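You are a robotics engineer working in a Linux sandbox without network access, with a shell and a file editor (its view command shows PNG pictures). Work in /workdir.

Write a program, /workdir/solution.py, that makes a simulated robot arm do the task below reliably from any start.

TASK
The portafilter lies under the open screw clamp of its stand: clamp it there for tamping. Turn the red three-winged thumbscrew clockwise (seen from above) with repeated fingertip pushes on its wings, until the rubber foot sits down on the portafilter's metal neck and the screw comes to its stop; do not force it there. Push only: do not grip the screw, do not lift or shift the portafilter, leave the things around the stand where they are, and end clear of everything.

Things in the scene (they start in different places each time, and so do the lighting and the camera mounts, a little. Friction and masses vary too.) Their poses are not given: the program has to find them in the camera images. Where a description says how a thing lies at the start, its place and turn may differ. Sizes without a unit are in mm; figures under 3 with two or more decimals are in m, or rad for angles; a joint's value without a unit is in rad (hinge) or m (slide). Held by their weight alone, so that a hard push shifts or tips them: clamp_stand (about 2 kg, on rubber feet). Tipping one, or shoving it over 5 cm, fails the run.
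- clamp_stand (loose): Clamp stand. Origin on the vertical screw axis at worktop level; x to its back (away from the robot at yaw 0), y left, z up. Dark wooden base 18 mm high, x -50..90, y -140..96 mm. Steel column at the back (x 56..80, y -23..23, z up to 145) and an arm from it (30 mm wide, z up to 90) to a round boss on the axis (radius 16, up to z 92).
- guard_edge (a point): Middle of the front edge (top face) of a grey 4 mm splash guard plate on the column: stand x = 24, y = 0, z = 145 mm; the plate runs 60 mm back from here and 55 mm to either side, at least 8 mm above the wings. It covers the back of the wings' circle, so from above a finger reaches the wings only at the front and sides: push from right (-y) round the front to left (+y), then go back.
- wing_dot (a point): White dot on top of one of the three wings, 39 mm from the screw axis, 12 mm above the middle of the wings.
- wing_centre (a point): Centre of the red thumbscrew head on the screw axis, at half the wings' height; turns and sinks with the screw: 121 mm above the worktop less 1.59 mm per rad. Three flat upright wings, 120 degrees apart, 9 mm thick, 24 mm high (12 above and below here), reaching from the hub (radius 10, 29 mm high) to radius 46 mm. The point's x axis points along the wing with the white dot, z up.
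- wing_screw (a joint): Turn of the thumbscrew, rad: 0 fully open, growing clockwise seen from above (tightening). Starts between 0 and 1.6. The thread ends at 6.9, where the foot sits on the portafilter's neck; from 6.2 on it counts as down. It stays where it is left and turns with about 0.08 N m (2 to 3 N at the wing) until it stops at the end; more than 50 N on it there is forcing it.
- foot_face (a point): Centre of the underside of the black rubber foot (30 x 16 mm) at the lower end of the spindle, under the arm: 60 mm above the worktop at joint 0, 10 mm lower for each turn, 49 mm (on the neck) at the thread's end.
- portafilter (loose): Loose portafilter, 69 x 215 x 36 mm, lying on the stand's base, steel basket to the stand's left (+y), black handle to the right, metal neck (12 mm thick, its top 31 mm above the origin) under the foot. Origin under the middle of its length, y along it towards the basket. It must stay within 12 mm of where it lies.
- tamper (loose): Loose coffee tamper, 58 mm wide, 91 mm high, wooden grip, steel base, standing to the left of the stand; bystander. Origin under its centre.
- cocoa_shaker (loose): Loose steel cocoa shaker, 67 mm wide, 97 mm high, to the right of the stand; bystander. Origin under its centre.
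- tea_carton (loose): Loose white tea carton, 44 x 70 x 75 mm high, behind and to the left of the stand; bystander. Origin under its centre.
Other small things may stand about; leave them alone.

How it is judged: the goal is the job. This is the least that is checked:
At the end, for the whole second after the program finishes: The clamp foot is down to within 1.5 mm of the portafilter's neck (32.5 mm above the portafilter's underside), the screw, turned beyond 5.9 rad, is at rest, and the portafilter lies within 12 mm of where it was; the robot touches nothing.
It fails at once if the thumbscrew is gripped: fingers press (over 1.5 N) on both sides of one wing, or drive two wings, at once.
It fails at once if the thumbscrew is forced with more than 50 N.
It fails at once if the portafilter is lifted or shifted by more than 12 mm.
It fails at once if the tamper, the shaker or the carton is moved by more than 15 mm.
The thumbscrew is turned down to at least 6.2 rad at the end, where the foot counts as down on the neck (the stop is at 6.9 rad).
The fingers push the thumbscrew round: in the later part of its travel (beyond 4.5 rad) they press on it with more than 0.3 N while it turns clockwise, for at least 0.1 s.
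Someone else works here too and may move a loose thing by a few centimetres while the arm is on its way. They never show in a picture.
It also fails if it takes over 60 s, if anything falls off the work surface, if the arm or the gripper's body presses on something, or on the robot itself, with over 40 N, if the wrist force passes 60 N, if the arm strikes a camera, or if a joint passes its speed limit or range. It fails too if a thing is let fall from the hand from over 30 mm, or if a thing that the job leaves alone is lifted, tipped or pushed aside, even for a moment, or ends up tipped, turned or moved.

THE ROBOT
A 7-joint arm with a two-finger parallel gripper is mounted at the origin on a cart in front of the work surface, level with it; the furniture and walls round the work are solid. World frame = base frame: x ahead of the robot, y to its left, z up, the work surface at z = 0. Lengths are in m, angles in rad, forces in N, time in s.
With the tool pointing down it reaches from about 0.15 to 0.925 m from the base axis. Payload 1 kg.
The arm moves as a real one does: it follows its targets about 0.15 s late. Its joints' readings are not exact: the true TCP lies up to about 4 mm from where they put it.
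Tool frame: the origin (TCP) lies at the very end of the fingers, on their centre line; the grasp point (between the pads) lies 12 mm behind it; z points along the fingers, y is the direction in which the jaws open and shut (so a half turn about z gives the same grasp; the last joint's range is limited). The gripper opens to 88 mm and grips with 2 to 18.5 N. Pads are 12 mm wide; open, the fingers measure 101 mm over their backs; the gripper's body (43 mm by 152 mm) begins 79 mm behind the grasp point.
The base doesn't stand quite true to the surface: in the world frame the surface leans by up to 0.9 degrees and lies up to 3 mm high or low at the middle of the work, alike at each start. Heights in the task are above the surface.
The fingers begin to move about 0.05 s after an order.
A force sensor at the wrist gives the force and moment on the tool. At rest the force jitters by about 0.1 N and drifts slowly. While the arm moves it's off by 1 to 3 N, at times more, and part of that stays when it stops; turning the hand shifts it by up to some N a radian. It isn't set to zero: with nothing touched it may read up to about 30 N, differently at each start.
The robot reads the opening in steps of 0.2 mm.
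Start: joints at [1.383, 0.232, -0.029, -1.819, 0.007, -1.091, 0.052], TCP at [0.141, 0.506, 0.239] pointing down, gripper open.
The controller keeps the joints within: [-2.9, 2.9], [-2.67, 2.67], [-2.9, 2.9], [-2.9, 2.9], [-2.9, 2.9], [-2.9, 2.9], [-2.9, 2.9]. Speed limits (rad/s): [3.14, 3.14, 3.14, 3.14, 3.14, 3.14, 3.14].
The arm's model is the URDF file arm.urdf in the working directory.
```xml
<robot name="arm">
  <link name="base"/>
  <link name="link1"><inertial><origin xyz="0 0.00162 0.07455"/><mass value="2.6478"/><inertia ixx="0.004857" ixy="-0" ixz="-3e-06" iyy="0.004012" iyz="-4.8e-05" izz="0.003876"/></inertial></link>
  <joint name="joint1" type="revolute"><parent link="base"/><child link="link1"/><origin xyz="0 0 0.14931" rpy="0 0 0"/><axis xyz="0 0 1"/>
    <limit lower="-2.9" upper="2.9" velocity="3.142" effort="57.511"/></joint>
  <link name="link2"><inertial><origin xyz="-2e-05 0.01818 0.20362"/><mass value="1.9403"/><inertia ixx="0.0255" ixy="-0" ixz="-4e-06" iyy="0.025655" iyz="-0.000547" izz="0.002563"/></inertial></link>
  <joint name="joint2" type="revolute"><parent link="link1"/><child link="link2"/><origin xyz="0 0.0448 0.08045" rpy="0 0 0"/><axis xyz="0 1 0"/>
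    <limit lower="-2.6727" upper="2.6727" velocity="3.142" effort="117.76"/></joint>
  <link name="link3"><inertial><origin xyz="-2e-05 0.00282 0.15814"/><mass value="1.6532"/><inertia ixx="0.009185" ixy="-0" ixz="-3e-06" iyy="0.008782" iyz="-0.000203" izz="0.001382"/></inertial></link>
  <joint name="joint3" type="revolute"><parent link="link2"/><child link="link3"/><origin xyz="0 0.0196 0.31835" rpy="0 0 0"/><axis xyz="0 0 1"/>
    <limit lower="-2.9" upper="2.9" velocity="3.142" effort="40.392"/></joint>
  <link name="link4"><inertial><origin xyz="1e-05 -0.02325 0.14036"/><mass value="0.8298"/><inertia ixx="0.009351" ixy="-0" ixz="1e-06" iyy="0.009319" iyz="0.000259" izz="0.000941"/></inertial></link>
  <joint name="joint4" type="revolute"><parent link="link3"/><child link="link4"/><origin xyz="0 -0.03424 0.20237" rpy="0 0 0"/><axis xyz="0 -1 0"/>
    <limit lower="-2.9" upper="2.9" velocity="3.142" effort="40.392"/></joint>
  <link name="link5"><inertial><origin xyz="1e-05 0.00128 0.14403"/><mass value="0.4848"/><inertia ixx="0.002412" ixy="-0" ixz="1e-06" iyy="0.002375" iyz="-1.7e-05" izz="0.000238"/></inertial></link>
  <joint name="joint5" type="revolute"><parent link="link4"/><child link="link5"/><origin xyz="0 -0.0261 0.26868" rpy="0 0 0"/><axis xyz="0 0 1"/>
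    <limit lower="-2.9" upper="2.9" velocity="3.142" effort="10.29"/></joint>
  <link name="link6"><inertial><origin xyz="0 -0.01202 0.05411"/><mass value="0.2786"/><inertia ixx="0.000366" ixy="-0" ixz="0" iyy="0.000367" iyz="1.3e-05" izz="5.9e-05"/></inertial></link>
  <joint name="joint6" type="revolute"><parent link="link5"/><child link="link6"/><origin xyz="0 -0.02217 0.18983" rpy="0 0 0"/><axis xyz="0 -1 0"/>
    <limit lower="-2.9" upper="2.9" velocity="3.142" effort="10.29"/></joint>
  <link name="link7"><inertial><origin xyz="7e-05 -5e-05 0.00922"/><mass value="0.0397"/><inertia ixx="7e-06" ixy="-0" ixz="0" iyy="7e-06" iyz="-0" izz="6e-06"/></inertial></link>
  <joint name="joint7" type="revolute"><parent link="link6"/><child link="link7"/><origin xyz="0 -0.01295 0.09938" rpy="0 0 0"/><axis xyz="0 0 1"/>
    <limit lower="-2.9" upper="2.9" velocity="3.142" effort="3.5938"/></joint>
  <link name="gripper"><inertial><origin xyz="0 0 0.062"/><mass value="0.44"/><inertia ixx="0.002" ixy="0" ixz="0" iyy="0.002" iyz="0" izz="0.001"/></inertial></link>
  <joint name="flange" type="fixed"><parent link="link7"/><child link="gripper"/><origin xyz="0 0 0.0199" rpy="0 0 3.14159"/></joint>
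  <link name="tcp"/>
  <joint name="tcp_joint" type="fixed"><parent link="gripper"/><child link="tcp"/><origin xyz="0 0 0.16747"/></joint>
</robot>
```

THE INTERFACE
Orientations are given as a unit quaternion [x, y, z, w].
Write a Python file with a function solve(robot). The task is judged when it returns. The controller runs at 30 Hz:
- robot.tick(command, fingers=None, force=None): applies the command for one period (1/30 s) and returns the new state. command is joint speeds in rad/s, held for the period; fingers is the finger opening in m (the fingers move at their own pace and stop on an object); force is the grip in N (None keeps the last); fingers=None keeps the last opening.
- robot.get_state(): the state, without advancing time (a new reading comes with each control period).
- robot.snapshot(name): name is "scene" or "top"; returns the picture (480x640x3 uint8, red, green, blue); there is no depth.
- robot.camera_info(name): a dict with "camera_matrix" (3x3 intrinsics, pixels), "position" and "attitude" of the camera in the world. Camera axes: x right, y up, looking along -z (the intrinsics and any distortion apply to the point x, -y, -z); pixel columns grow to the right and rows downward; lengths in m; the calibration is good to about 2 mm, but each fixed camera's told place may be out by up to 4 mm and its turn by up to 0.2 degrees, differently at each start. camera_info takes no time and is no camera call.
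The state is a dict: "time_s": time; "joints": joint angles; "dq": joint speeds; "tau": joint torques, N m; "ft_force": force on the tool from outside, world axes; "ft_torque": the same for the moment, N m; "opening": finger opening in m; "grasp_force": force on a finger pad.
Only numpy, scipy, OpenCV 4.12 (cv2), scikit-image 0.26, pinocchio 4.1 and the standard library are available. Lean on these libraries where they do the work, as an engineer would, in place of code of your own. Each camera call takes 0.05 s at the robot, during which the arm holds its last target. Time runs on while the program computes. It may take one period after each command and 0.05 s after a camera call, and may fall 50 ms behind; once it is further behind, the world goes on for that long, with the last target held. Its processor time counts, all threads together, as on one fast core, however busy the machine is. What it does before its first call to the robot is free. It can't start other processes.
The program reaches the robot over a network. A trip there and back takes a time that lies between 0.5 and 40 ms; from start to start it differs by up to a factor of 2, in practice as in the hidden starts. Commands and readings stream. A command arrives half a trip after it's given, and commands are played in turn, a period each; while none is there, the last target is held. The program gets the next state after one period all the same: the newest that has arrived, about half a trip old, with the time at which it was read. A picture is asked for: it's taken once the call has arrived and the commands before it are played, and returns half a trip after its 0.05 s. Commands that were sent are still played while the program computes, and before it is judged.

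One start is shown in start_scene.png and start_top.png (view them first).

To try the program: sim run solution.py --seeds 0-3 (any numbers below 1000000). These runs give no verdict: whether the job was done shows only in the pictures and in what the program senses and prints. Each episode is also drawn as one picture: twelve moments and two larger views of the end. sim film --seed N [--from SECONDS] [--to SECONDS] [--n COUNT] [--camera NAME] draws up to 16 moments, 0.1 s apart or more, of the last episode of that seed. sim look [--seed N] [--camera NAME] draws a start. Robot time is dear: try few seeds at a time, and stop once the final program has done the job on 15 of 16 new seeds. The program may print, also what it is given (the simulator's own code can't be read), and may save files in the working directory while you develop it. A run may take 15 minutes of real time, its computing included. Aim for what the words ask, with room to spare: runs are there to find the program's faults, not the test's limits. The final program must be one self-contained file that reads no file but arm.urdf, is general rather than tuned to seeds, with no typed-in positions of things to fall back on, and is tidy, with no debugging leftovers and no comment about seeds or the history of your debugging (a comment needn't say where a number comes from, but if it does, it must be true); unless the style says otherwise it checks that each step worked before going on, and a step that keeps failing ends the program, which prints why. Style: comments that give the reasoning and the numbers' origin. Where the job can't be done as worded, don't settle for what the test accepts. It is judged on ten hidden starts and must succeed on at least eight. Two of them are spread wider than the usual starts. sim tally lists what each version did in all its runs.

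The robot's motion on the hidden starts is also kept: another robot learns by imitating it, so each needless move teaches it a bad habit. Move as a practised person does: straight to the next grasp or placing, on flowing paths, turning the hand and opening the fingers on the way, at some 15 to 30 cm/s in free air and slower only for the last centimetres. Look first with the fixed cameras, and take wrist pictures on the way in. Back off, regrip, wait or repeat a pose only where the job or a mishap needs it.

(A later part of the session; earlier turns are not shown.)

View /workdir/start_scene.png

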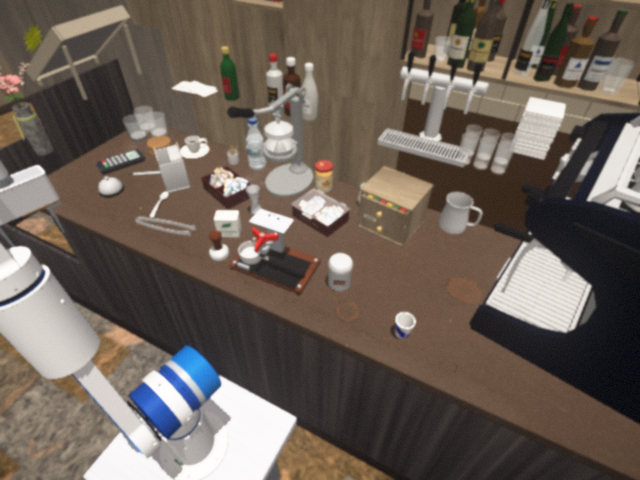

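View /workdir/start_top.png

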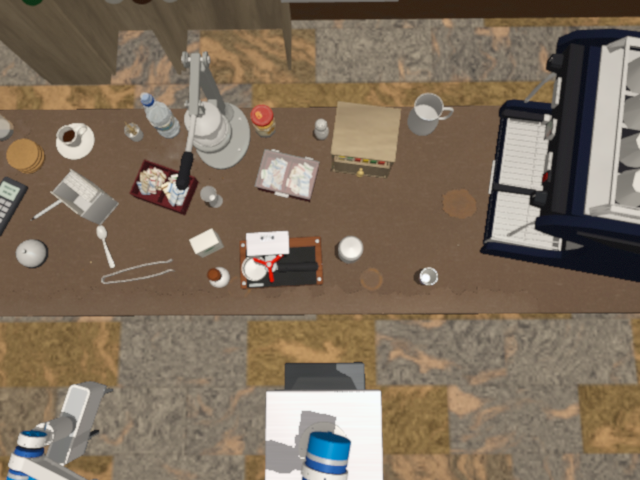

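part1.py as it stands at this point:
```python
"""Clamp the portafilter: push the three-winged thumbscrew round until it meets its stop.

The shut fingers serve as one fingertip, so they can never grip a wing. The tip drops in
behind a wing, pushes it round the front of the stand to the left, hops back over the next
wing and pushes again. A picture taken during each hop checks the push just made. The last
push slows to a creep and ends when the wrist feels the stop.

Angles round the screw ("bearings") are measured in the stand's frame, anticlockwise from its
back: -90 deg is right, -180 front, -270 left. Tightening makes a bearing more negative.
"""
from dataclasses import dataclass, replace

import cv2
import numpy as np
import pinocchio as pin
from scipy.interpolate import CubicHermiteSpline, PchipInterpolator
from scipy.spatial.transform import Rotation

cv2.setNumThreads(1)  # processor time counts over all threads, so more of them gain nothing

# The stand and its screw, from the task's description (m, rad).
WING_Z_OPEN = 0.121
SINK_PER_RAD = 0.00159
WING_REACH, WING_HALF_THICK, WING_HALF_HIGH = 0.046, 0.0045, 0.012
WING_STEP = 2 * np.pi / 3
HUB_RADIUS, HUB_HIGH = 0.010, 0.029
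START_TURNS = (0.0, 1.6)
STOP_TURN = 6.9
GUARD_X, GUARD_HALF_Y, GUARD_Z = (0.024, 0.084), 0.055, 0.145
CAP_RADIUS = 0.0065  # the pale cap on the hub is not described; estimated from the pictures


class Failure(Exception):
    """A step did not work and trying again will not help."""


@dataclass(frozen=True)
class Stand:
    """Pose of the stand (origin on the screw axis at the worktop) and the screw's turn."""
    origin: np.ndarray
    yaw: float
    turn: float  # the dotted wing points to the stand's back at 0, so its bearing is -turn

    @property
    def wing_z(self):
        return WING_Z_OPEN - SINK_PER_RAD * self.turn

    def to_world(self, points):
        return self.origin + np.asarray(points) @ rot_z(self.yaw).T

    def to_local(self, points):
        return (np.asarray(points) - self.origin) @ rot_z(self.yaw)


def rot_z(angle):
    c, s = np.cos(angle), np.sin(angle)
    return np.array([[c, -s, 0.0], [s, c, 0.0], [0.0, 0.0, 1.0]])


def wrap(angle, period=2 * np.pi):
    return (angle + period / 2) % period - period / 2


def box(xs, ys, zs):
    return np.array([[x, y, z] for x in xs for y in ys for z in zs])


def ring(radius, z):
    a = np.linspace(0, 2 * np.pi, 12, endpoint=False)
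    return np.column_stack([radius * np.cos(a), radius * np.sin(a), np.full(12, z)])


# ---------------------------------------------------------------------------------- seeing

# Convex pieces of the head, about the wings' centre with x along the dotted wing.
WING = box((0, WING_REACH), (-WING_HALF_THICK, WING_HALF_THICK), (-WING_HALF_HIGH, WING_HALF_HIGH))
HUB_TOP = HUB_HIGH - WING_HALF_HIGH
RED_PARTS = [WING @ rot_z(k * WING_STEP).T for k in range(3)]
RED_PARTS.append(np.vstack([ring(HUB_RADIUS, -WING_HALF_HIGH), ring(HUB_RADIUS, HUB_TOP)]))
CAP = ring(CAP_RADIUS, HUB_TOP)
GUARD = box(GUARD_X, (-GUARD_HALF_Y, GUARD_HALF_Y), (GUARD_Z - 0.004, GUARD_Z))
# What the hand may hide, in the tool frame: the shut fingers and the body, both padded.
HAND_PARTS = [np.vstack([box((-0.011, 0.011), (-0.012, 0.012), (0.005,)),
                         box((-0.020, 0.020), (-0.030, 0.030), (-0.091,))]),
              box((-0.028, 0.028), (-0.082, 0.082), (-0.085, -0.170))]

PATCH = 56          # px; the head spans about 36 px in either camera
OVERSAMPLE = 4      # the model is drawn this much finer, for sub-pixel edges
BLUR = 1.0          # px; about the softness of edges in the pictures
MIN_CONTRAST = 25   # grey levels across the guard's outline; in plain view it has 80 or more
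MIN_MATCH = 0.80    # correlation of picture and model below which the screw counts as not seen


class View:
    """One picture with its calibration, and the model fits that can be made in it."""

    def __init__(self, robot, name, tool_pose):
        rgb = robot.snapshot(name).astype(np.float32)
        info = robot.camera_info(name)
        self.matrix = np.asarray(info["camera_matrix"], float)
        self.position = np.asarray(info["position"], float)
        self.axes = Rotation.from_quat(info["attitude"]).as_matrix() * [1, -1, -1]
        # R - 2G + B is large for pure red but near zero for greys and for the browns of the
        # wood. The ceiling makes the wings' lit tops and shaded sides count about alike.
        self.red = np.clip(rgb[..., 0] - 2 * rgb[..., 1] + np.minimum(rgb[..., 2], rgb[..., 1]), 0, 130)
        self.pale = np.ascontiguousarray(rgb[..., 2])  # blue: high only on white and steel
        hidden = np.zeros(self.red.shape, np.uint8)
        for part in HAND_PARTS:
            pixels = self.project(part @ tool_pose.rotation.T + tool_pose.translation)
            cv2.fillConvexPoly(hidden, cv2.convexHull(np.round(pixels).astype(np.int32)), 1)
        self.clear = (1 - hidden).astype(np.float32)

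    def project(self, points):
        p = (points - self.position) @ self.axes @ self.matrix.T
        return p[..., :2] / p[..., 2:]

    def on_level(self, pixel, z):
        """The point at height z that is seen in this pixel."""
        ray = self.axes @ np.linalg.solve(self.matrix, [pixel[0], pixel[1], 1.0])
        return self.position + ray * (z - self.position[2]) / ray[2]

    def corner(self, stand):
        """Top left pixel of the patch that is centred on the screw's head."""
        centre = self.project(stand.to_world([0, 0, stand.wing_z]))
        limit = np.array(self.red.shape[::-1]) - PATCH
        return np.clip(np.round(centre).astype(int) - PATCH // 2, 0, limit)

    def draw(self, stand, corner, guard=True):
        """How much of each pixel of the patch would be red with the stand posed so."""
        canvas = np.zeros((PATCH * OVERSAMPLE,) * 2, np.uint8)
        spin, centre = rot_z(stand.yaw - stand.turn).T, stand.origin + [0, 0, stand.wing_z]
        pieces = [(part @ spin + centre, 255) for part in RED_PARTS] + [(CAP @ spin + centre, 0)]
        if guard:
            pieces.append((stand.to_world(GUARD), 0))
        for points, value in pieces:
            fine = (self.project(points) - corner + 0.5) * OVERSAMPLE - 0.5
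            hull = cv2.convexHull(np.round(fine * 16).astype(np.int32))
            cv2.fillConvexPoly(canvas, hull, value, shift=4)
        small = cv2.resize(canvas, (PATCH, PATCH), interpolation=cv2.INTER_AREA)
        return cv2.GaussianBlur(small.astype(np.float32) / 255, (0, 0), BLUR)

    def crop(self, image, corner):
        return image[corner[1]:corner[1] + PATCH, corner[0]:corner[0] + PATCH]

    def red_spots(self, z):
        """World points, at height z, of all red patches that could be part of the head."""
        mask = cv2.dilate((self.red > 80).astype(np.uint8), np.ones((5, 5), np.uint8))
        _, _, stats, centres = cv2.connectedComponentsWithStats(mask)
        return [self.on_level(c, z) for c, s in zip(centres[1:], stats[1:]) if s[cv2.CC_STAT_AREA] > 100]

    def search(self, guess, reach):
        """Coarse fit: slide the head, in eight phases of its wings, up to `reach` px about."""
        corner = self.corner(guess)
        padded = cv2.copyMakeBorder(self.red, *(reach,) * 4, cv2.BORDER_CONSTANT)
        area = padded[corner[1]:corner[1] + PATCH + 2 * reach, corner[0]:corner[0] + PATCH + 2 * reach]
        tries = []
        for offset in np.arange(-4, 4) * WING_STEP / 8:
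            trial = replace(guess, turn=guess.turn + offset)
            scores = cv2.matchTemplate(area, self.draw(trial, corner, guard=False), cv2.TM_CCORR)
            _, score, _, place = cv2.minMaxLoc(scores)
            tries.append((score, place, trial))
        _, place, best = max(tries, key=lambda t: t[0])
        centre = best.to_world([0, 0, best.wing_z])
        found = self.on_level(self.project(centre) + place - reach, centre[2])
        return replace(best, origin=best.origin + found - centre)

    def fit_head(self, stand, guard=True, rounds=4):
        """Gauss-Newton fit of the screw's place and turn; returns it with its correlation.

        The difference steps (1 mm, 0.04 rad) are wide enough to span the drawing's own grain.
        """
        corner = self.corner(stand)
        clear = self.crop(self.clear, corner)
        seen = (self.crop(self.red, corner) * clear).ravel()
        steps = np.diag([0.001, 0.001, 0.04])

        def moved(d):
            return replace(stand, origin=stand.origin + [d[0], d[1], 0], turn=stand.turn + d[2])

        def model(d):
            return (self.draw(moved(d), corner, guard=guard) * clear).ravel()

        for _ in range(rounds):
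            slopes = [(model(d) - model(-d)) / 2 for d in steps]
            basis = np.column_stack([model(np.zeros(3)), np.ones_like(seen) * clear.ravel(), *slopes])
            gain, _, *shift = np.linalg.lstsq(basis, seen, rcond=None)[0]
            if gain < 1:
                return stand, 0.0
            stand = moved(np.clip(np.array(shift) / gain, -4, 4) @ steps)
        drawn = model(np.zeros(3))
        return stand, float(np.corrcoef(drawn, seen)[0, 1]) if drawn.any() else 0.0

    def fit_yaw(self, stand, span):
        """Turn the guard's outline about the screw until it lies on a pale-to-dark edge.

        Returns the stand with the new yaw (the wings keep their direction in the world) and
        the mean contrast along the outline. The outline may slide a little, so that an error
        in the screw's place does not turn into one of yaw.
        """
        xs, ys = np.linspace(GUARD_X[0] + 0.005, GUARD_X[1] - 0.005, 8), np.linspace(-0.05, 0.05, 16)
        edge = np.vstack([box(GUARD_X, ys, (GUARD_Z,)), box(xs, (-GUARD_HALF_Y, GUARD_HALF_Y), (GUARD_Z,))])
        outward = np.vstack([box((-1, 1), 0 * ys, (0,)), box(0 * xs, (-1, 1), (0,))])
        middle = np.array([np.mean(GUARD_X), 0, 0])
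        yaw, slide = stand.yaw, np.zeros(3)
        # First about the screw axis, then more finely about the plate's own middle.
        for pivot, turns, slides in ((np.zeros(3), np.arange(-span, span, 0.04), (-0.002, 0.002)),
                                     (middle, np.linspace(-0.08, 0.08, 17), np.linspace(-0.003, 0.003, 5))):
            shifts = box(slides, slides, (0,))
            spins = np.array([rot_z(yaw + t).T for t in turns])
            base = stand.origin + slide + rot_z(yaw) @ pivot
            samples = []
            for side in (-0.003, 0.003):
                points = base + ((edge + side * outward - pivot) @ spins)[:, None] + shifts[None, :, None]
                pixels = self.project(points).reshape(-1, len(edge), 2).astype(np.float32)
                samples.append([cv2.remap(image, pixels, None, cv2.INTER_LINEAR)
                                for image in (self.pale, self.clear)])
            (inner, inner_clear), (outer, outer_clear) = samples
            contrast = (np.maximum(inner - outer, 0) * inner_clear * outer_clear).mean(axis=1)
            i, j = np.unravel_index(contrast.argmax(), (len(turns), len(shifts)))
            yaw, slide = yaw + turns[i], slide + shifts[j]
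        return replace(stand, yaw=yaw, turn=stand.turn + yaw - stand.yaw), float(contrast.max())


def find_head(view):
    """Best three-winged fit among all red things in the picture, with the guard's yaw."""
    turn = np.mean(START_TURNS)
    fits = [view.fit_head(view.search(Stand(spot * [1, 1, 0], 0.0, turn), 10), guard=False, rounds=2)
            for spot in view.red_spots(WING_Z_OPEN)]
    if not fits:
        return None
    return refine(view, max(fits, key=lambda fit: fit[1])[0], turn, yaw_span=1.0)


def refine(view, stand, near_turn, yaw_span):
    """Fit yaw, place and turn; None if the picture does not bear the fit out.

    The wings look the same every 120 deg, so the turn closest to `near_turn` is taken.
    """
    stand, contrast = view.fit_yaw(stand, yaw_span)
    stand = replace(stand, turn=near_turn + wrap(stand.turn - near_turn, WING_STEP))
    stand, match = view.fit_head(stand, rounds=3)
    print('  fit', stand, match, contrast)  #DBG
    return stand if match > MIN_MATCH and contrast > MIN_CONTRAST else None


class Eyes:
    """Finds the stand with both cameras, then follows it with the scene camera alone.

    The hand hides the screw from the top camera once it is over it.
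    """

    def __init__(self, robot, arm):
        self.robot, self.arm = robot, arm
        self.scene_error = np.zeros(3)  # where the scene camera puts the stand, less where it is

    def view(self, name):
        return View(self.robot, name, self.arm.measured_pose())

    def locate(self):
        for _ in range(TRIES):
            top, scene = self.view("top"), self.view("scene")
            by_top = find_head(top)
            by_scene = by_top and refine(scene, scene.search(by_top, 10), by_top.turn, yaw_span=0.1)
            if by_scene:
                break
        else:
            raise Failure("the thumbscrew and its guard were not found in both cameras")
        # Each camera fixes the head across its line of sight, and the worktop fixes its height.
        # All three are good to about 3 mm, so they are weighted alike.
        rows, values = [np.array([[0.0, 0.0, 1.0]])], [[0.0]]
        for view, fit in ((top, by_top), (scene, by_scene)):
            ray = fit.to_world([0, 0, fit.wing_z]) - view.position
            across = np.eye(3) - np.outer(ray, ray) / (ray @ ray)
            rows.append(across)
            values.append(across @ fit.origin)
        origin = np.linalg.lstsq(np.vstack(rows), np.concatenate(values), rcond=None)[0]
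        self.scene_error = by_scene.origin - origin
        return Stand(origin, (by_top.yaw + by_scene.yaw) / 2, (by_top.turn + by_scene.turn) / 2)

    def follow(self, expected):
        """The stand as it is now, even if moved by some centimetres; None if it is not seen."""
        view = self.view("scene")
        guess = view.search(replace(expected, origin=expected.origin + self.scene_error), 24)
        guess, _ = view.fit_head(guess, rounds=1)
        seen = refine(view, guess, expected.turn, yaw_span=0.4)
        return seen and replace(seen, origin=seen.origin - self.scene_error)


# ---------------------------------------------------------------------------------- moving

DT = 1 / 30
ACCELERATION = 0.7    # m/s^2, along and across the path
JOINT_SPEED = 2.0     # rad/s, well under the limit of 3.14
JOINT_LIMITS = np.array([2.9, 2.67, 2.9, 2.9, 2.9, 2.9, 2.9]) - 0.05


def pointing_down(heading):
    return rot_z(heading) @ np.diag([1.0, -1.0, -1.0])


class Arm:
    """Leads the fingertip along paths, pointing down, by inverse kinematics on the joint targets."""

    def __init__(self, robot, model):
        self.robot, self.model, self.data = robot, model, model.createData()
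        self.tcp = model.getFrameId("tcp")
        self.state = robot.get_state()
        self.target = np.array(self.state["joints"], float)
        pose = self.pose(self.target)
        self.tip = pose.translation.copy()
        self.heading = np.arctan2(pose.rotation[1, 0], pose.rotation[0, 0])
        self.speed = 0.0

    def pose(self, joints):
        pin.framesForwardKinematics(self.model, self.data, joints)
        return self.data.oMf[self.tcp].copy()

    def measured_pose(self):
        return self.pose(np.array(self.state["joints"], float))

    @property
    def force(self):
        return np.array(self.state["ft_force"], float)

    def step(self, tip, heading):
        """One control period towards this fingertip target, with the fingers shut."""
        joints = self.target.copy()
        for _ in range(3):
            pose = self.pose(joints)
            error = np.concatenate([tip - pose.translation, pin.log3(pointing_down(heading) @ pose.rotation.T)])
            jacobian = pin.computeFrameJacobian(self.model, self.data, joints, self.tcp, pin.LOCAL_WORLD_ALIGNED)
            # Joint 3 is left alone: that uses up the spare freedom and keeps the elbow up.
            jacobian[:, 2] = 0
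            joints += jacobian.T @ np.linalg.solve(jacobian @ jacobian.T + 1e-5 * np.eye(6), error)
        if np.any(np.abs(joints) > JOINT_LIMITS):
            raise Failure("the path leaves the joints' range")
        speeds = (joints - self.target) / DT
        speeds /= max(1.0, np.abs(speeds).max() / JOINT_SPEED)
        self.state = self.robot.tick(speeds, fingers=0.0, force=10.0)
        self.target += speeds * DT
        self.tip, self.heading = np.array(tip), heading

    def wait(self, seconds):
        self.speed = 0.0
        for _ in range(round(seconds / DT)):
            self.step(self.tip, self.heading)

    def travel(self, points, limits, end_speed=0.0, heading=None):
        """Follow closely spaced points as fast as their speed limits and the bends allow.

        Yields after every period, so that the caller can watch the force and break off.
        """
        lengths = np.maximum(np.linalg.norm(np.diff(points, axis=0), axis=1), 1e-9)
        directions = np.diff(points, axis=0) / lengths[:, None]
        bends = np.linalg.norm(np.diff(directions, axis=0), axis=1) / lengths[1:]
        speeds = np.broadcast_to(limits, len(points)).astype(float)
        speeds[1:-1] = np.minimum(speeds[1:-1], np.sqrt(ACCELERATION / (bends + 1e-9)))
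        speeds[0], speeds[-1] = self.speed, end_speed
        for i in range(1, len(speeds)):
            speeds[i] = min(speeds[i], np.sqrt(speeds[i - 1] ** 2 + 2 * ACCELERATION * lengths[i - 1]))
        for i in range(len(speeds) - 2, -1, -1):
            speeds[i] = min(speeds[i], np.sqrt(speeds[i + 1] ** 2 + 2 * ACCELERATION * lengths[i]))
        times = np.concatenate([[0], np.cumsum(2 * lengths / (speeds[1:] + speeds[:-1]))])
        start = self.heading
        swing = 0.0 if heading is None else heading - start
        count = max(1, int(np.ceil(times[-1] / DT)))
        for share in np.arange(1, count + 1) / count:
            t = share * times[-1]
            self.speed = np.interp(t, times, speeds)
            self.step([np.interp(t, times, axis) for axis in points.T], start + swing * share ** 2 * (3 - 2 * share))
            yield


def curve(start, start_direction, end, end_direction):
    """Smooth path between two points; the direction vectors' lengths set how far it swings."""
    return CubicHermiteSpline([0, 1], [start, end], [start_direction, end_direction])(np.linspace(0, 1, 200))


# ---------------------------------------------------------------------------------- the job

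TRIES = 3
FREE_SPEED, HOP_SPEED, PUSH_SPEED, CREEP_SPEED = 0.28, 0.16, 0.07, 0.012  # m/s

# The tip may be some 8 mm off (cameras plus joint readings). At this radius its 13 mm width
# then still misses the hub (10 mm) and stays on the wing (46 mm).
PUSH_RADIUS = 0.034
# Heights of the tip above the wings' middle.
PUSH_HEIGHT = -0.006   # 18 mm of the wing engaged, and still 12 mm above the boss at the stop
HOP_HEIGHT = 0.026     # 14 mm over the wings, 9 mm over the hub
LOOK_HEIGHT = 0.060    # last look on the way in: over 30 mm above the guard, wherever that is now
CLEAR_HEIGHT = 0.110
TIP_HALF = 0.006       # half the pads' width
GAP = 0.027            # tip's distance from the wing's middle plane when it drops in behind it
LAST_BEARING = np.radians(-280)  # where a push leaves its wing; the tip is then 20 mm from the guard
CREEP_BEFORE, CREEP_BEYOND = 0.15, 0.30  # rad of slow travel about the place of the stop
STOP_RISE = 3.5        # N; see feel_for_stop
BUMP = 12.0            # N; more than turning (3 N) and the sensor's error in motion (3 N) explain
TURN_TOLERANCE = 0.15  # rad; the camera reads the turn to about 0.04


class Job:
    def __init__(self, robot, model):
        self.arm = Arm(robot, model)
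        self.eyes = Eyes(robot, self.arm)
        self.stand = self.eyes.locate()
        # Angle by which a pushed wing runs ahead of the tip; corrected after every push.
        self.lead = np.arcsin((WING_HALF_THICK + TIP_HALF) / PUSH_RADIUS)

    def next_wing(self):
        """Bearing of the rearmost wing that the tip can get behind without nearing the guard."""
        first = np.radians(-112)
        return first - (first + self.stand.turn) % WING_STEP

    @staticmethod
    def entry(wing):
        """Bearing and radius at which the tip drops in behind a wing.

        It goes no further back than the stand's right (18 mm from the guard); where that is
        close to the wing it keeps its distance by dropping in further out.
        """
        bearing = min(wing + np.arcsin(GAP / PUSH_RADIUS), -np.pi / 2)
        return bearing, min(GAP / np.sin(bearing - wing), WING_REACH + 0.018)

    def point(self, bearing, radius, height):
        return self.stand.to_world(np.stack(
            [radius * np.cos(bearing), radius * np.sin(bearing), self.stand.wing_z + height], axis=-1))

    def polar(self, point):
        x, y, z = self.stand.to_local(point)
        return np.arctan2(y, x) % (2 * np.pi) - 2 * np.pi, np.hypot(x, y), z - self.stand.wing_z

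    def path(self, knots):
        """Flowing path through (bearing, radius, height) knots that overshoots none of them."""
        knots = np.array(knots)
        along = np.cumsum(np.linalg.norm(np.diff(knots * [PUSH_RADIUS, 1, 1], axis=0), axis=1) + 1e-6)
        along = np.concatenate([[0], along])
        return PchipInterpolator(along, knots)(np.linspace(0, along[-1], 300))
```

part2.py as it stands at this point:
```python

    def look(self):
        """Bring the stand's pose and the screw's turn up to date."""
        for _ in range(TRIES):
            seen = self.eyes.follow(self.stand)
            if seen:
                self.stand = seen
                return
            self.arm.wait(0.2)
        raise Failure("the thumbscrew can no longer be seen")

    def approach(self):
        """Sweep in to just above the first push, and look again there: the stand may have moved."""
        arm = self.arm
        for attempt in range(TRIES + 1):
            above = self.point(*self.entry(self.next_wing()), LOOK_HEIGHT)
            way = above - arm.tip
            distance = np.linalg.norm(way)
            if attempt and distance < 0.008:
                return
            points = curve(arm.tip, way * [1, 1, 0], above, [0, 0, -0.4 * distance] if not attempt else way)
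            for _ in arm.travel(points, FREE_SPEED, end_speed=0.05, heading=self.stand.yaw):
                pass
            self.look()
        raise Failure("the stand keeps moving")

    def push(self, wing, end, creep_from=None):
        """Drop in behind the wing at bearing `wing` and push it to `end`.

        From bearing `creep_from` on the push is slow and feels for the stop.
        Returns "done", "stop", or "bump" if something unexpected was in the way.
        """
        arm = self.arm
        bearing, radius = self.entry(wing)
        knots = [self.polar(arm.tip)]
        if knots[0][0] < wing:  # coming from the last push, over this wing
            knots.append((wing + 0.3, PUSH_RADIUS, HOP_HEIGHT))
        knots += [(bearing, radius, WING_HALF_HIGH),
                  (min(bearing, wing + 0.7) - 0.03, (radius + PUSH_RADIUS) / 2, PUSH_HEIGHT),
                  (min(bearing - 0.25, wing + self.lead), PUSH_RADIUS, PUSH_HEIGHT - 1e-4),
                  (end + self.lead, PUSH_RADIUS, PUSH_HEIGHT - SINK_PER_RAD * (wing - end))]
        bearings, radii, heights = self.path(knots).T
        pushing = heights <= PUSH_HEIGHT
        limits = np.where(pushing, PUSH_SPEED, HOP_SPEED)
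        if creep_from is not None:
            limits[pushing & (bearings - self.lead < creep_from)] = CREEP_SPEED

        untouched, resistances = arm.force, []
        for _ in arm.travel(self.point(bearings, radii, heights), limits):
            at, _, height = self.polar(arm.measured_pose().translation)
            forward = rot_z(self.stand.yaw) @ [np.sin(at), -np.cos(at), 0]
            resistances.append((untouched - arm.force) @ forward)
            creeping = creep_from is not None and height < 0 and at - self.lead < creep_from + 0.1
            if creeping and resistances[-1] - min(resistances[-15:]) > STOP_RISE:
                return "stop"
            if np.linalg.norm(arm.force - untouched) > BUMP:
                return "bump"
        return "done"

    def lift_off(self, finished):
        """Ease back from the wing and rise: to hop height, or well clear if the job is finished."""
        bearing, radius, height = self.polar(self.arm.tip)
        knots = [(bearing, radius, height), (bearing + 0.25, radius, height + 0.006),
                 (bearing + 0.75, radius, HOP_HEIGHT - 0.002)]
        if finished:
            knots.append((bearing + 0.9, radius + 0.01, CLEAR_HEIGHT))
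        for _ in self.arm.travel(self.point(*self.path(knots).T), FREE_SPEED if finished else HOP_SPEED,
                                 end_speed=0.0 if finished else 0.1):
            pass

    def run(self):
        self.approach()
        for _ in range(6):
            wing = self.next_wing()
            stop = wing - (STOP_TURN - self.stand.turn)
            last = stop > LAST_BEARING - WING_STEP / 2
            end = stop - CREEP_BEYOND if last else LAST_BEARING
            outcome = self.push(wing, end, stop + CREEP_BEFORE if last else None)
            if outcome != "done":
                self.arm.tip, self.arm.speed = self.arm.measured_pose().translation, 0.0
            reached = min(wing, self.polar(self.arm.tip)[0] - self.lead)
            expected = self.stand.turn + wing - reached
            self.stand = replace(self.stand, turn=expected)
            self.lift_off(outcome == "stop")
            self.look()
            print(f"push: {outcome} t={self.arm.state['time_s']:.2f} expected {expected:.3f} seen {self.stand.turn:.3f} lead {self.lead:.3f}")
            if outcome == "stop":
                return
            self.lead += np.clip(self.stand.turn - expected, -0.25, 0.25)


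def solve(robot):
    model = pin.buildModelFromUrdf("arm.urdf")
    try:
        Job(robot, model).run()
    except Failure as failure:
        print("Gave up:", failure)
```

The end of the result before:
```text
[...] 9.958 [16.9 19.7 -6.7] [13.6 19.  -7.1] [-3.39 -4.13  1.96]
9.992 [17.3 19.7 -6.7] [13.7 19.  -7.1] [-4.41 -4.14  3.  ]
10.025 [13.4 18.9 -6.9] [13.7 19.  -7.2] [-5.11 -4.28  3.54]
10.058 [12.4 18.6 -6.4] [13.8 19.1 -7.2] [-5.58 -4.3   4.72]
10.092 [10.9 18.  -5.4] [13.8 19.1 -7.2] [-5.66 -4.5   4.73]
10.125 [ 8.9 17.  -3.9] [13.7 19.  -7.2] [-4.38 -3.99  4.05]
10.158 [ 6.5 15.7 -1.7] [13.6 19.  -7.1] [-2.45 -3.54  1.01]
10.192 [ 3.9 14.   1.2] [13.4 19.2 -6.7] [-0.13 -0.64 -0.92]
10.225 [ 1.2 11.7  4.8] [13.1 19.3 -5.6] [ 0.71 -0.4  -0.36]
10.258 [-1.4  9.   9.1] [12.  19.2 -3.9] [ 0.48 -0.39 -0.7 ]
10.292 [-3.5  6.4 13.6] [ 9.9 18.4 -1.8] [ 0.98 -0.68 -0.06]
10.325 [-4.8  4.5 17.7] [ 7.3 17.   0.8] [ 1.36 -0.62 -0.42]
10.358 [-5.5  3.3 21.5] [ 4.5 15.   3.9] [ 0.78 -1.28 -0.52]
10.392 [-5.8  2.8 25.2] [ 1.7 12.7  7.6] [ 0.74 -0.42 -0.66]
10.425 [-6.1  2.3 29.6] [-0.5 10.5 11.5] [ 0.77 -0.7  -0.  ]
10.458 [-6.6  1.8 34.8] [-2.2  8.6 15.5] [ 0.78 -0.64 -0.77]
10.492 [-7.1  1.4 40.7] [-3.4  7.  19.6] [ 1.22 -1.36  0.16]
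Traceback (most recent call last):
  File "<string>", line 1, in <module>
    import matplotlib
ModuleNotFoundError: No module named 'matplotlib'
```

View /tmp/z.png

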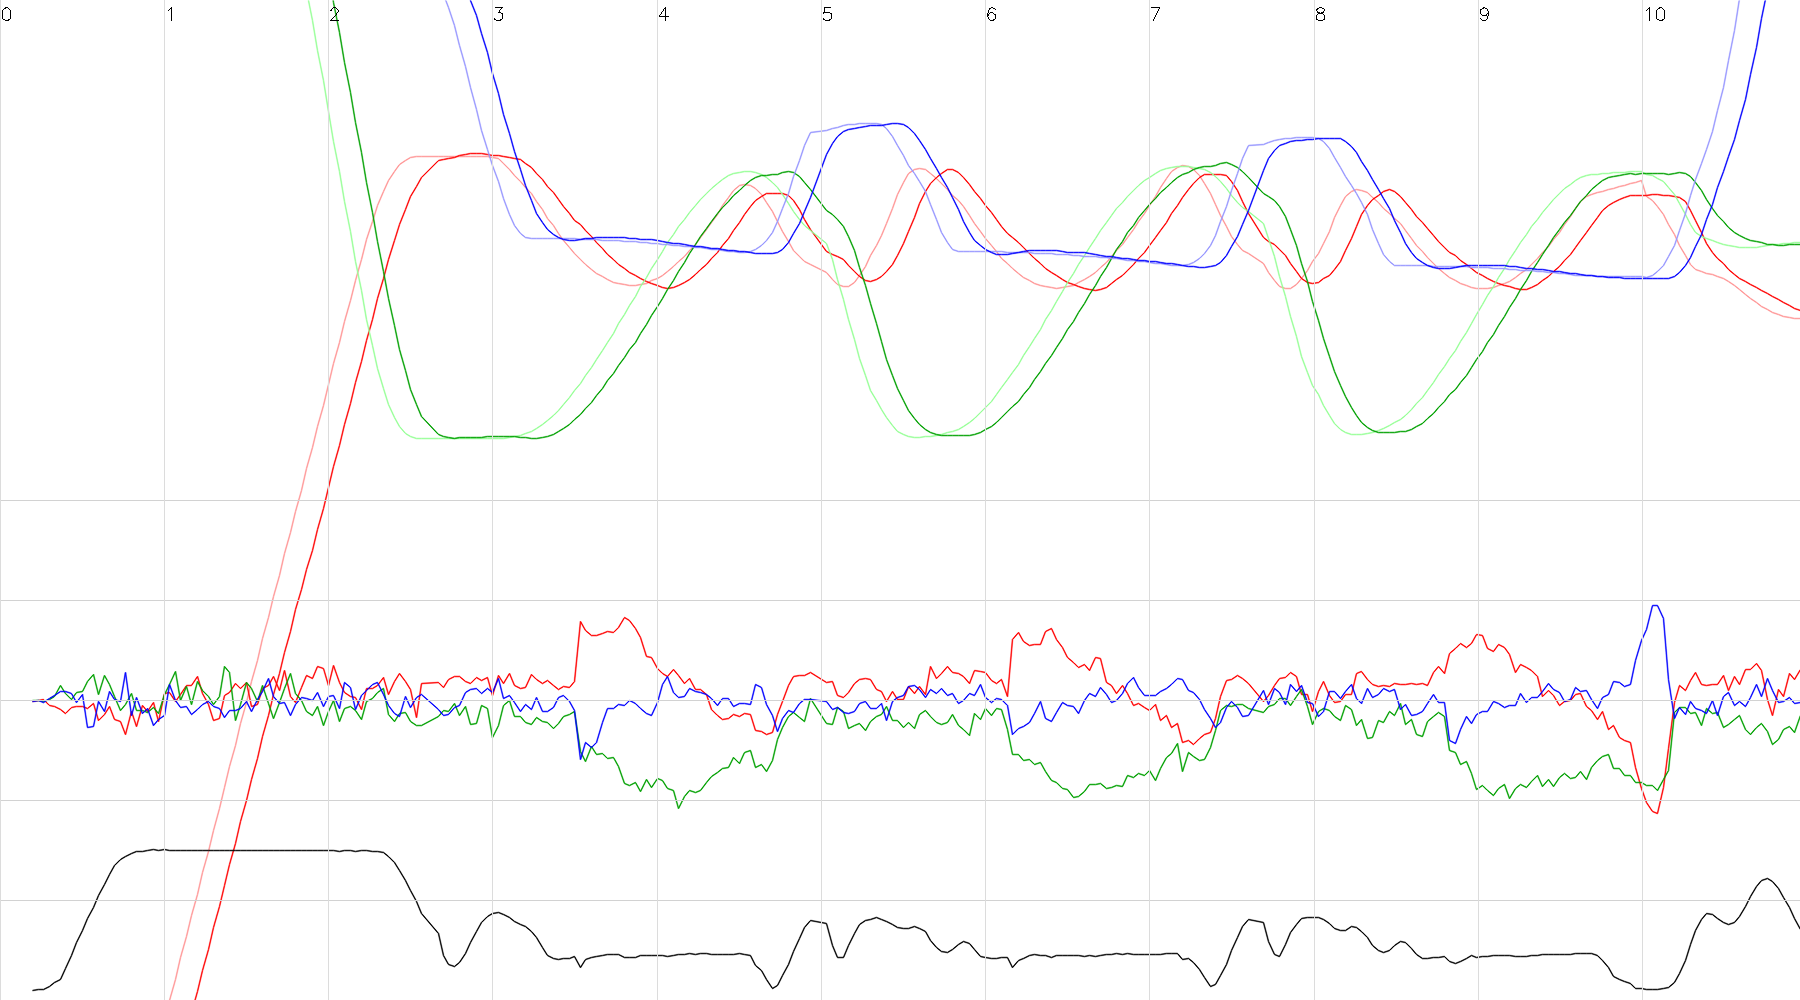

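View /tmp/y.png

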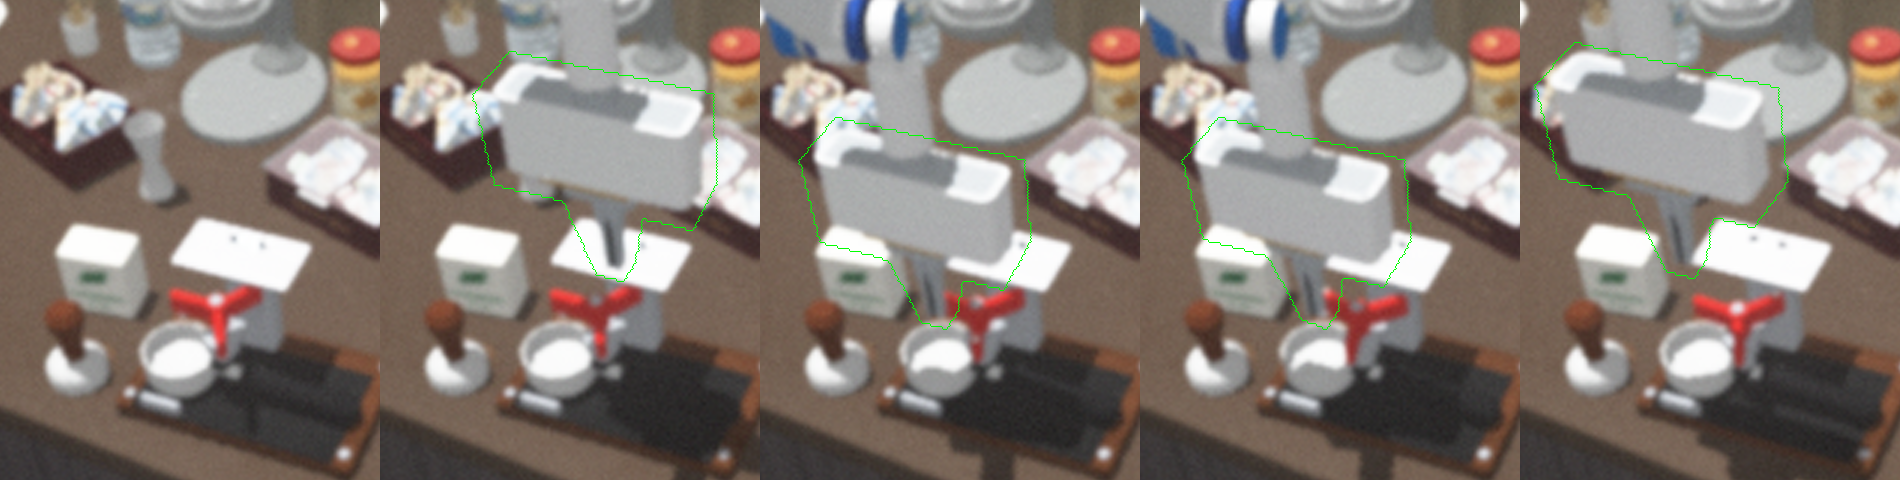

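```bash
cd /workdir; python3 - <<'E'
s=open('part1.py').read()
a=s.index("def find_head(view)");b=s.index("# ---------------------------------------------------------------------------------- moving")
s=s[:a]+'''def near_turn(stand, turn):
    """The wings look the same every 120 deg: take the reading that is closest to `turn`."""
    return replace(stand, turn=turn + wrap(stand.turn - turn, WING_STEP))


def fit_stand(view, spots):
    """Fit head and guard at the red spot most like the screw; None if the fit is a poor one."""
    fits = [view.fit_head(view.search(Stand(spot * [1, 1, 0], 0.0, START_TURN), 10), guard=False, rounds=2)
            for spot in spots]
    if not fits:
        return None
    stand, contrast = view.fit_yaw(max(fits, key=lambda fit: fit[1])[0])
    stand, match = view.fit_head(near_turn(stand, START_TURN), rounds=3)
    print('  fit', stand.origin.round(4), 'yaw %.3f turn %.3f m %.3f c %.0f'%(stand.yaw,stand.turn,match, contrast))  #DBG
    return stand if match > MIN_MATCH and contrast > MIN_CONTRAST else None


class Eyes:
    """Finds the stand with both cameras, then follows it with the scene camera alone.

    The hand hides the screw from the top camera once it is over it.
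    """

    def __init__(self, robot, arm):
        self.robot, self.arm = robot, arm
        self.scene_error = np.zeros(3)  # where the scene camera puts the stand, less where it is

    def view(self, name):
        return View(self.robot, name, self.arm.measured_pose())

    def locate(self):
        for _ in range(TRIES):
            top, scene = self.view("top"), self.view("scene")
            by_top = fit_stand(top, top.red_spots(WING_Z_OPEN))
            by_scene = by_top and fit_stand(scene, [by_top.origin])
            if by_scene and abs(by_scene.yaw - by_top.yaw) > 0.1:
                # Seen aslant, the guard can merge with pale things behind it; trust the top view.
                by_scene = replace(by_scene, yaw=by_top.yaw, turn=by_top.turn)
            if by_scene:
                break
        else:
            raise Failure("the thumbscrew and its guard were not found in both cameras")
        # Each camera fixes the head across its line of sight, and the worktop fixes its height.
        # All three are good to about 3 mm, so they are weighted alike.
        rows, values = [np.array([[0.0, 0.0, 1.0]])], [[0.0]]
        for view, fit in ((top, by_top), (scene, by_scene)):
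            ray = fit.to_world([0, 0, fit.wing_z]) - view.position
            across = np.eye(3) - np.outer(ray, ray) / (ray @ ray)
            rows.append(across)
            values.append(across @ fit.origin)
        origin = np.linalg.lstsq(np.vstack(rows), np.concatenate(values), rcond=None)[0]
        self.scene_error = by_scene.origin - origin
        return Stand(origin, (by_top.yaw + by_scene.yaw) / 2, (by_top.turn + by_scene.turn) / 2)

    def follow(self, expected):
        """Place and turn of the screw as they are now, even if moved by some centimetres.

        The yaw is kept as it was, because the hand now hides much of the guard.
        """
        for _ in range(TRIES):
            view = self.view("scene")
            guess = view.search(replace(expected, origin=expected.origin + self.scene_error), 32)
            seen, match = view.fit_head(guess)
            print('  follow %.2f'%self.arm.state['time_s'], ((seen.origin-self.scene_error-expected.origin)*1e3).round(1), 'exp %.3f turn %.3f m %.3f'%(expected.turn,seen.turn,match))  #DBG
            if match > MIN_MATCH:
                return near_turn(replace(seen, origin=seen.origin - self.scene_error), expected.turn)
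            self.arm.wait(0.2)
        raise Failure("the thumbscrew can no longer be seen")


'''+s[b:]
s=s.replace("START_TURNS = (0.0, 1.6)\n","START_TURN = 0.88   # 120 deg about this (-0.17 to 1.93) hold all starts (0 to 1.6) with room\n")
s=s.replace("def fit_yaw(self, stand, span)","def fit_yaw(self, stand)").replace("np.arange(-span, span, 0.04)","np.arange(-1.0, 1.0, 0.04)")
s=s.replace("TRIES = 3\nFREE","FREE").replace("\n\nclass Failure","\nTRIES = 3\n\n\nclass Failure")
a=s.index("FREE_SPEED, HOP")
s=s[:a]
open('part1.py','w').write(s)
E
cat > part2.py <<'E'
FREE_SPEED, HOP_SPEED, PUSH_SPEED, CREEP_SPEED = 0.28, 0.18, 0.08, 0.012  # m/s
MAX_PUSHES = 7  # three do the job from any start; the rest are for mishaps

# The tip may be some 8 mm off (cameras plus joint readings). At this radius its 13 mm width
# then still misses the hub (10 mm) and stays on the wing (46 mm).
PUSH_RADIUS = 0.034
# Heights of the tip above the wings' middle.
PUSH_HEIGHT = -0.006   # 18 mm of the wing engaged, and still 12 mm above the boss at the stop
HOP_HEIGHT = 0.026     # 14 mm over the wings
LOOK_HEIGHT = 0.060    # last look on the way in: over 30 mm above the guard, wherever that is now
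CLEAR_HEIGHT = 0.090   # at the end: 55 mm above the guard
TIP_HALF = 0.006       # half the pads' width
GAP = 0.027            # from the tip's axis to a wing's middle plane when dropping in: 14 mm clear
FIRST_BEARING = np.radians(-112)  # a wing further back than this has no room behind it
LAST_BEARING = np.radians(-280)   # where a push leaves its wing; the tip is then 20 mm from the guard
# Slow travel before and beyond the expected place of the stop, rad (5 and 10 mm at the tip).
CREEP_BEFORE, CREEP_BEYOND = 0.15, 0.30
STOP_RISE = 3.0        # N; while the screw turns, the force wanders by about 1 N
BUMP = 12.0            # N; more than turning (3 N) and the sensor's error in motion (3 N) explain
TURN_TOLERANCE = 0.15  # rad; the two cameras' readings of the turn agree to about 0.03


class Job:
    def __init__(self, robot, model):
        self.arm = Arm(robot, model)
        self.eyes = Eyes(robot, self.arm)
        self.stand = self.eyes.locate()
        # Angle by which a pushed wing runs ahead of the tip. It is measured anew after each
        # push, which also takes out the cameras' and the arm's errors where the stop will come.
        self.lead = np.arcsin((WING_HALF_THICK + TIP_HALF) / PUSH_RADIUS)

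    def next_wing(self):
        """Bearing of the rearmost wing that the tip can get behind without nearing the guard."""
        return FIRST_BEARING - (FIRST_BEARING + self.stand.turn) % WING_STEP

    @staticmethod
    def entry(wing):
        """Bearing and radius at which the tip drops in behind a wing.

        It goes no further back than the stand's right (18 mm from the guard); where that is
        close to the wing, it keeps its distance by dropping in further out.
        """
        bearing = min(wing + np.arcsin(GAP / PUSH_RADIUS), -np.pi / 2)
        return bearing, min(GAP / np.sin(bearing - wing), WING_REACH + 0.018)

    def point(self, bearing, radius, height):
        return self.stand.to_world(np.stack(
            [radius * np.cos(bearing), radius * np.sin(bearing), self.stand.wing_z + height], axis=-1))

    def polar(self, point):
        """Bearing, radius and height of a world point."""
        x, y, z = self.stand.to_local(point)
        return np.arctan2(y, x) % (2 * np.pi) - 2 * np.pi, np.hypot(x, y), z - self.stand.wing_z

    def measured_tip(self):
        return self.polar(self.arm.measured_pose().translation)

    @staticmethod
    def path(knots):
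        """Flowing path through (bearing, radius, height) knots that overshoots none of them."""
        steps = np.linalg.norm(np.diff(np.array(knots) * [PUSH_RADIUS, 1, 1], axis=0), axis=1) + 1e-6
        along = np.concatenate([[0], np.cumsum(steps)])
        return PchipInterpolator(along, knots)(np.linspace(0, along[-1], 400)).T

    def approach(self):
        """Sweep in to just above the next push and look again: the stand may have been moved."""
        arm = self.arm
        for attempt in range(TRIES + 1):
            above = self.point(*self.entry(self.next_wing()), LOOK_HEIGHT)
            way = above - arm.tip
            distance = np.linalg.norm(way)
            if attempt and distance < 0.010:  # the way down takes up what is left
                return
            points = curve(arm.tip, way * [1, 1, 0], above, [0, 0, -min(0.4 * distance, 3 * abs(way[2]))])
            for _ in arm.travel(points, FREE_SPEED, end_speed=0.05, heading=self.stand.yaw):
                pass
            # Nothing has touched the screw, so if its wings point elsewhere the stand has turned.
            seen = self.eyes.follow(self.stand)
            self.stand = Stand(seen.origin, seen.yaw + self.stand.turn - seen.turn, self.stand.turn)
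        raise Failure("the stand keeps moving")

    def push(self, wing, end, creep_from):
        """Drop in behind the wing at bearing `wing` and push it to `end`, in one movement.

        From bearing `creep_from` on, the push is slow and feels for the stop.
        Returns "done", "stop", or "bump" if something unexpected was in the way.
        """
        arm = self.arm
        now, now_radius, now_height = self.polar(arm.tip)
        knots = [(now, now_radius, now_height)]
        if now_height < HOP_HEIGHT:  # still at the last wing: ease off it and hop over this one
            knots += [(now + 0.25, PUSH_RADIUS, now_height + 0.008), (now + 0.8, PUSH_RADIUS, HOP_HEIGHT - 0.002),
                      (wing + 0.3, PUSH_RADIUS, HOP_HEIGHT)]
        bearing, radius = self.entry(wing)
        knots += [(bearing, radius, WING_HALF_HIGH),
                  (min(bearing, wing + 0.73) - 0.03, (radius + PUSH_RADIUS) / 2, PUSH_HEIGHT),
                  (wing + 0.25, PUSH_RADIUS, PUSH_HEIGHT - 0.0002),
                  (end + self.lead, PUSH_RADIUS, PUSH_HEIGHT - 0.0002 - SINK_PER_RAD * (wing - end))]
        bearings, radii, heights = self.path(knots)
        pushing = np.arange(len(heights)) > np.flatnonzero(heights > PUSH_HEIGHT)[-1]
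        limits = np.where(pushing, np.where(bearings - self.lead < creep_from, CREEP_SPEED, PUSH_SPEED), HOP_SPEED)

        untouched, trail = arm.force, []
        for _ in arm.travel(self.point(bearings, radii, heights), limits):
            at, _, height = self.measured_tip()
            if height > HOP_HEIGHT - 0.005:  # in free air: keep up with the sensor's drift
                untouched += 0.3 * (arm.force - untouched)
            forward = rot_z(self.stand.yaw) @ [np.sin(at), -np.cos(at), 0]
            trail.append((at, (untouched - arm.force) @ forward))
            if arm.speed < 1.5 * CREEP_SPEED and at - self.lead < creep_from + 0.1 and self.at_stop(trail):
                return "stop"
            if np.linalg.norm(arm.force - untouched) > BUMP:
                return "bump"
        arm.wait(0.1)  # the arm runs 0.15 s late; the picture's own delay makes up the rest
        return "done"

    @staticmethod
    def at_stop(trail):
        """True if the tip has stalled while the resistance has risen.

        Only the last half second counts, so the sensor's slow errors drop out; the stall tells
        the stop from a jump in its reading.
        """
        if len(trail) < 15:
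            return False
        bearings, resistances = np.array(trail[-15:]).T
        stalled = (bearings[-4] - bearings[-1]) * PUSH_RADIUS < 0.6 * CREEP_SPEED * 3 * DT
        return stalled and resistances[-1] - resistances.min() > STOP_RISE

    def withdraw(self):
        """Take the load off at once, ease back from the wing and rise clear."""
        self.arm.tip, self.arm.speed = self.arm.measured_pose().translation, 0.0
        bearing, radius, height = self.polar(self.arm.tip)
        back = np.clip(-np.pi / 2 - bearing, 0.0, 0.5)  # never towards the guard
        knots = [(bearing, radius, height), (bearing + back / 2, radius, height + 0.008),
                 (bearing + back, radius, CLEAR_HEIGHT)]
        for _ in self.arm.travel(self.point(*self.path(knots)), FREE_SPEED):
            pass

    def run(self):
        self.approach()
        for _ in range(MAX_PUSHES):
            wing, turn = self.next_wing(), self.stand.turn
            stop = wing - (STOP_TURN - turn)  # this wing's bearing at the thread's end
            last = stop > LAST_BEARING - WING_STEP / 2
            outcome = self.push(wing, stop - CREEP_BEYOND if last else LAST_BEARING, stop + CREEP_BEFORE)
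            bearing, _, height = self.measured_tip()
            expected = turn + (max(wing - (bearing - self.lead), 0.0) if height < WING_HALF_HIGH / 2 else 0.0)
            if outcome != "done":
                self.withdraw()
            self.stand = self.eyes.follow(replace(self.stand, turn=expected))
            print(f"push: {outcome}, screw at {self.stand.turn:.2f} rad")

            if outcome == "stop" and abs(self.stand.turn - STOP_TURN) < TURN_TOLERANCE:
                print("The screw is at its stop and the hand is clear.")
                return
            if outcome == "done":
                self.arm.state = self.arm.robot.get_state()
                lead = self.measured_tip()[0] - (wing - (self.stand.turn - turn))
                print('  lead', lead)  #DBG
                if abs(lead - self.lead) < 2 * TURN_TOLERANCE and not last:
                    self.lead = lead
                    continue
                self.withdraw()  # the wing is not at the tip, or the stop did not come
            if self.stand.turn > STOP_TURN + TURN_TOLERANCE:
                # Beyond the thread's end cannot be: a third of a turn was counted but not made.
                self.stand = replace(self.stand, turn=self.stand.turn - WING_STEP)
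            self.approach()
        raise Failure(f"the screw has not come to its stop after {MAX_PUSHES} pushes")


def solve(robot):
    model = pin.buildModelFromUrdf("arm.urdf")
    try:
        Job(robot, model).run()
    except Failure as failure:
        print("Gave up:", failure)
E
cat part1.py part2.py logwrap.py > dev.py; sim run dev.py --seeds 1-4
```

```text
seed 1: ran (12.32 s)
  peaks (forces smoothed over 0.04 s; joint_speed as a share of its limit): {'wrist_N': 7.54, 'joint_speed': 0.21}
  printed:
      fit [0.5231 0.0881 0.    ] yaw -0.060 turn 1.206 m 0.946 c 118
      fit [0.5272 0.0838 0.    ] yaw -0.050 turn 1.210 m 0.964 c 84
      follow 2.57 [0.2 0.4 0. ] exp 1.208 turn 1.195 m 0.965
      follow 4.23 [-1.4  0.2  0. ] exp 2.716 turn 2.637 m 0.967
    push: done, screw at 2.64 rad
      lead 0.15663305094186963
      follow 6.97 [-0.1 -0.1 -0. ] exp 4.795 turn 4.846 m 0.970
    push: done, screw at 4.85 rad
      lead 0.16101288159459237
      follow 10.94 [ 0.9 -0.2 -0. ] exp 6.865 turn 6.923 m 0.965
    push: stop, screw at 6.92 rad
    The screw is at its stop and the hand is clear.
    data/r_1799215334054.pkl
seed 2: ran (12.58 s)
  peaks (forces smoothed over 0.04 s; joint_speed as a share of its limit): {'wrist_N': 7.92, 'joint_speed': 0.21}
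  printed:
      fit [0.5353 0.0435 0.    ] yaw -0.030 turn 0.550 m 0.919 c 111
      fit [0.53   0.0475 0.    ] yaw -0.020 turn 0.551 m 0.955 c 81
      follow 2.77 [0.3 0.3 0. ] exp 0.550 turn 0.544 m 0.949
      follow 4.70 [-1.8 -0.3  0. ] exp 2.707 turn 2.701 m 0.949
    push: done, screw at 2.70 rad
      lead 0.2115926170253335
      follow 7.37 [0.6 0.  0. ] exp 4.798 turn 4.865 m 0.942
    push: done, screw at 4.86 rad
      lead 0.25169771466231783
      follow 11.20 [ 1.7 -0.3 -0. ] exp 6.861 turn 6.889 m 0.931
    push: stop, screw at 6.89 rad
    The screw is at its stop and the hand is clear.
    data/r_1799215337905.pkl
seed 3: ran (12.97 s, 0.06 s of it while the program computed)
  peaks (forces smoothed over 0.04 s; joint_speed as a share of its limit): {'wrist_N': 8.4, 'joint_speed': 0.23}
  printed:
      fit [0.4754 0.0252 0.    ] yaw -0.190 turn -0.008 m 0.936 c 134
      fit [0.477  0.0305 0.    ] yaw -0.180 turn 0.001 m 0.958 c 103
      follow 2.82 [-0.5 -0.6  0. ] exp -0.004 turn 0.010 m 0.954
      follow 5.02 [-0.7  0.2  0. ] exp 2.697 turn 2.664 m 0.962
    push: done, screw at 2.66 rad
      lead 0.21979174653205646
      follow 7.72 [-0.  -0.3 -0. ] exp 4.786 turn 4.859 m 0.950
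    push: done, screw at 4.86 rad
      lead 0.2493052134085687
      follow 11.59 [ 0.2 -0.5  0. ] exp 6.869 turn 6.880 m 0.940
    push: stop, screw at 6.88 rad
    The screw is at its stop and the hand is clear.
    data/r_1799215335005.pkl
seed 4: ran (12.55 s)
  peaks (forces smoothed over 0.04 s; joint_speed as a share of its limit): {'wrist_N': 7.79, 'joint_speed': 0.22}
  printed:
      fit [ 0.4543  0.0862 -0.    ] yaw -0.260 turn 0.733 m 0.947 c 130
      fit [0.458  0.0874 0.    ] yaw -0.230 turn 0.735 m 0.938 c 88
      follow 2.47 [ 0.5 -0.4 -0. ] exp 0.734 turn 0.720 m 0.931
      follow 4.33 [-1.8  1.1  0. ] exp 2.715 turn 2.550 m 0.942
    push: done, screw at 2.55 rad
      lead 0.05140239993347784
      follow 7.17 [ 0.3 -0.8 -0. ] exp 4.797 turn 4.901 m 0.944
    push: done, screw at 4.90 rad
      lead 0.12435949263059243
      follow 11.17 [ 0.7 -0.4  0. ] exp 6.889 turn 6.899 m 0.926
    push: stop, screw at 6.90 rad
    The screw is at its stop and the hand is clear.
    data/r_1799215335931.pkl
seed 1 drawn, picture: /workdir/pics/film_13_1.png
seed 2 drawn, picture: /workdir/pics/film_13_2.png
seed 3 drawn, picture: /workdir/pics/film_13_3.png
seed 4 drawn, picture: /workdir/pics/film_13_4.png
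4 run
```

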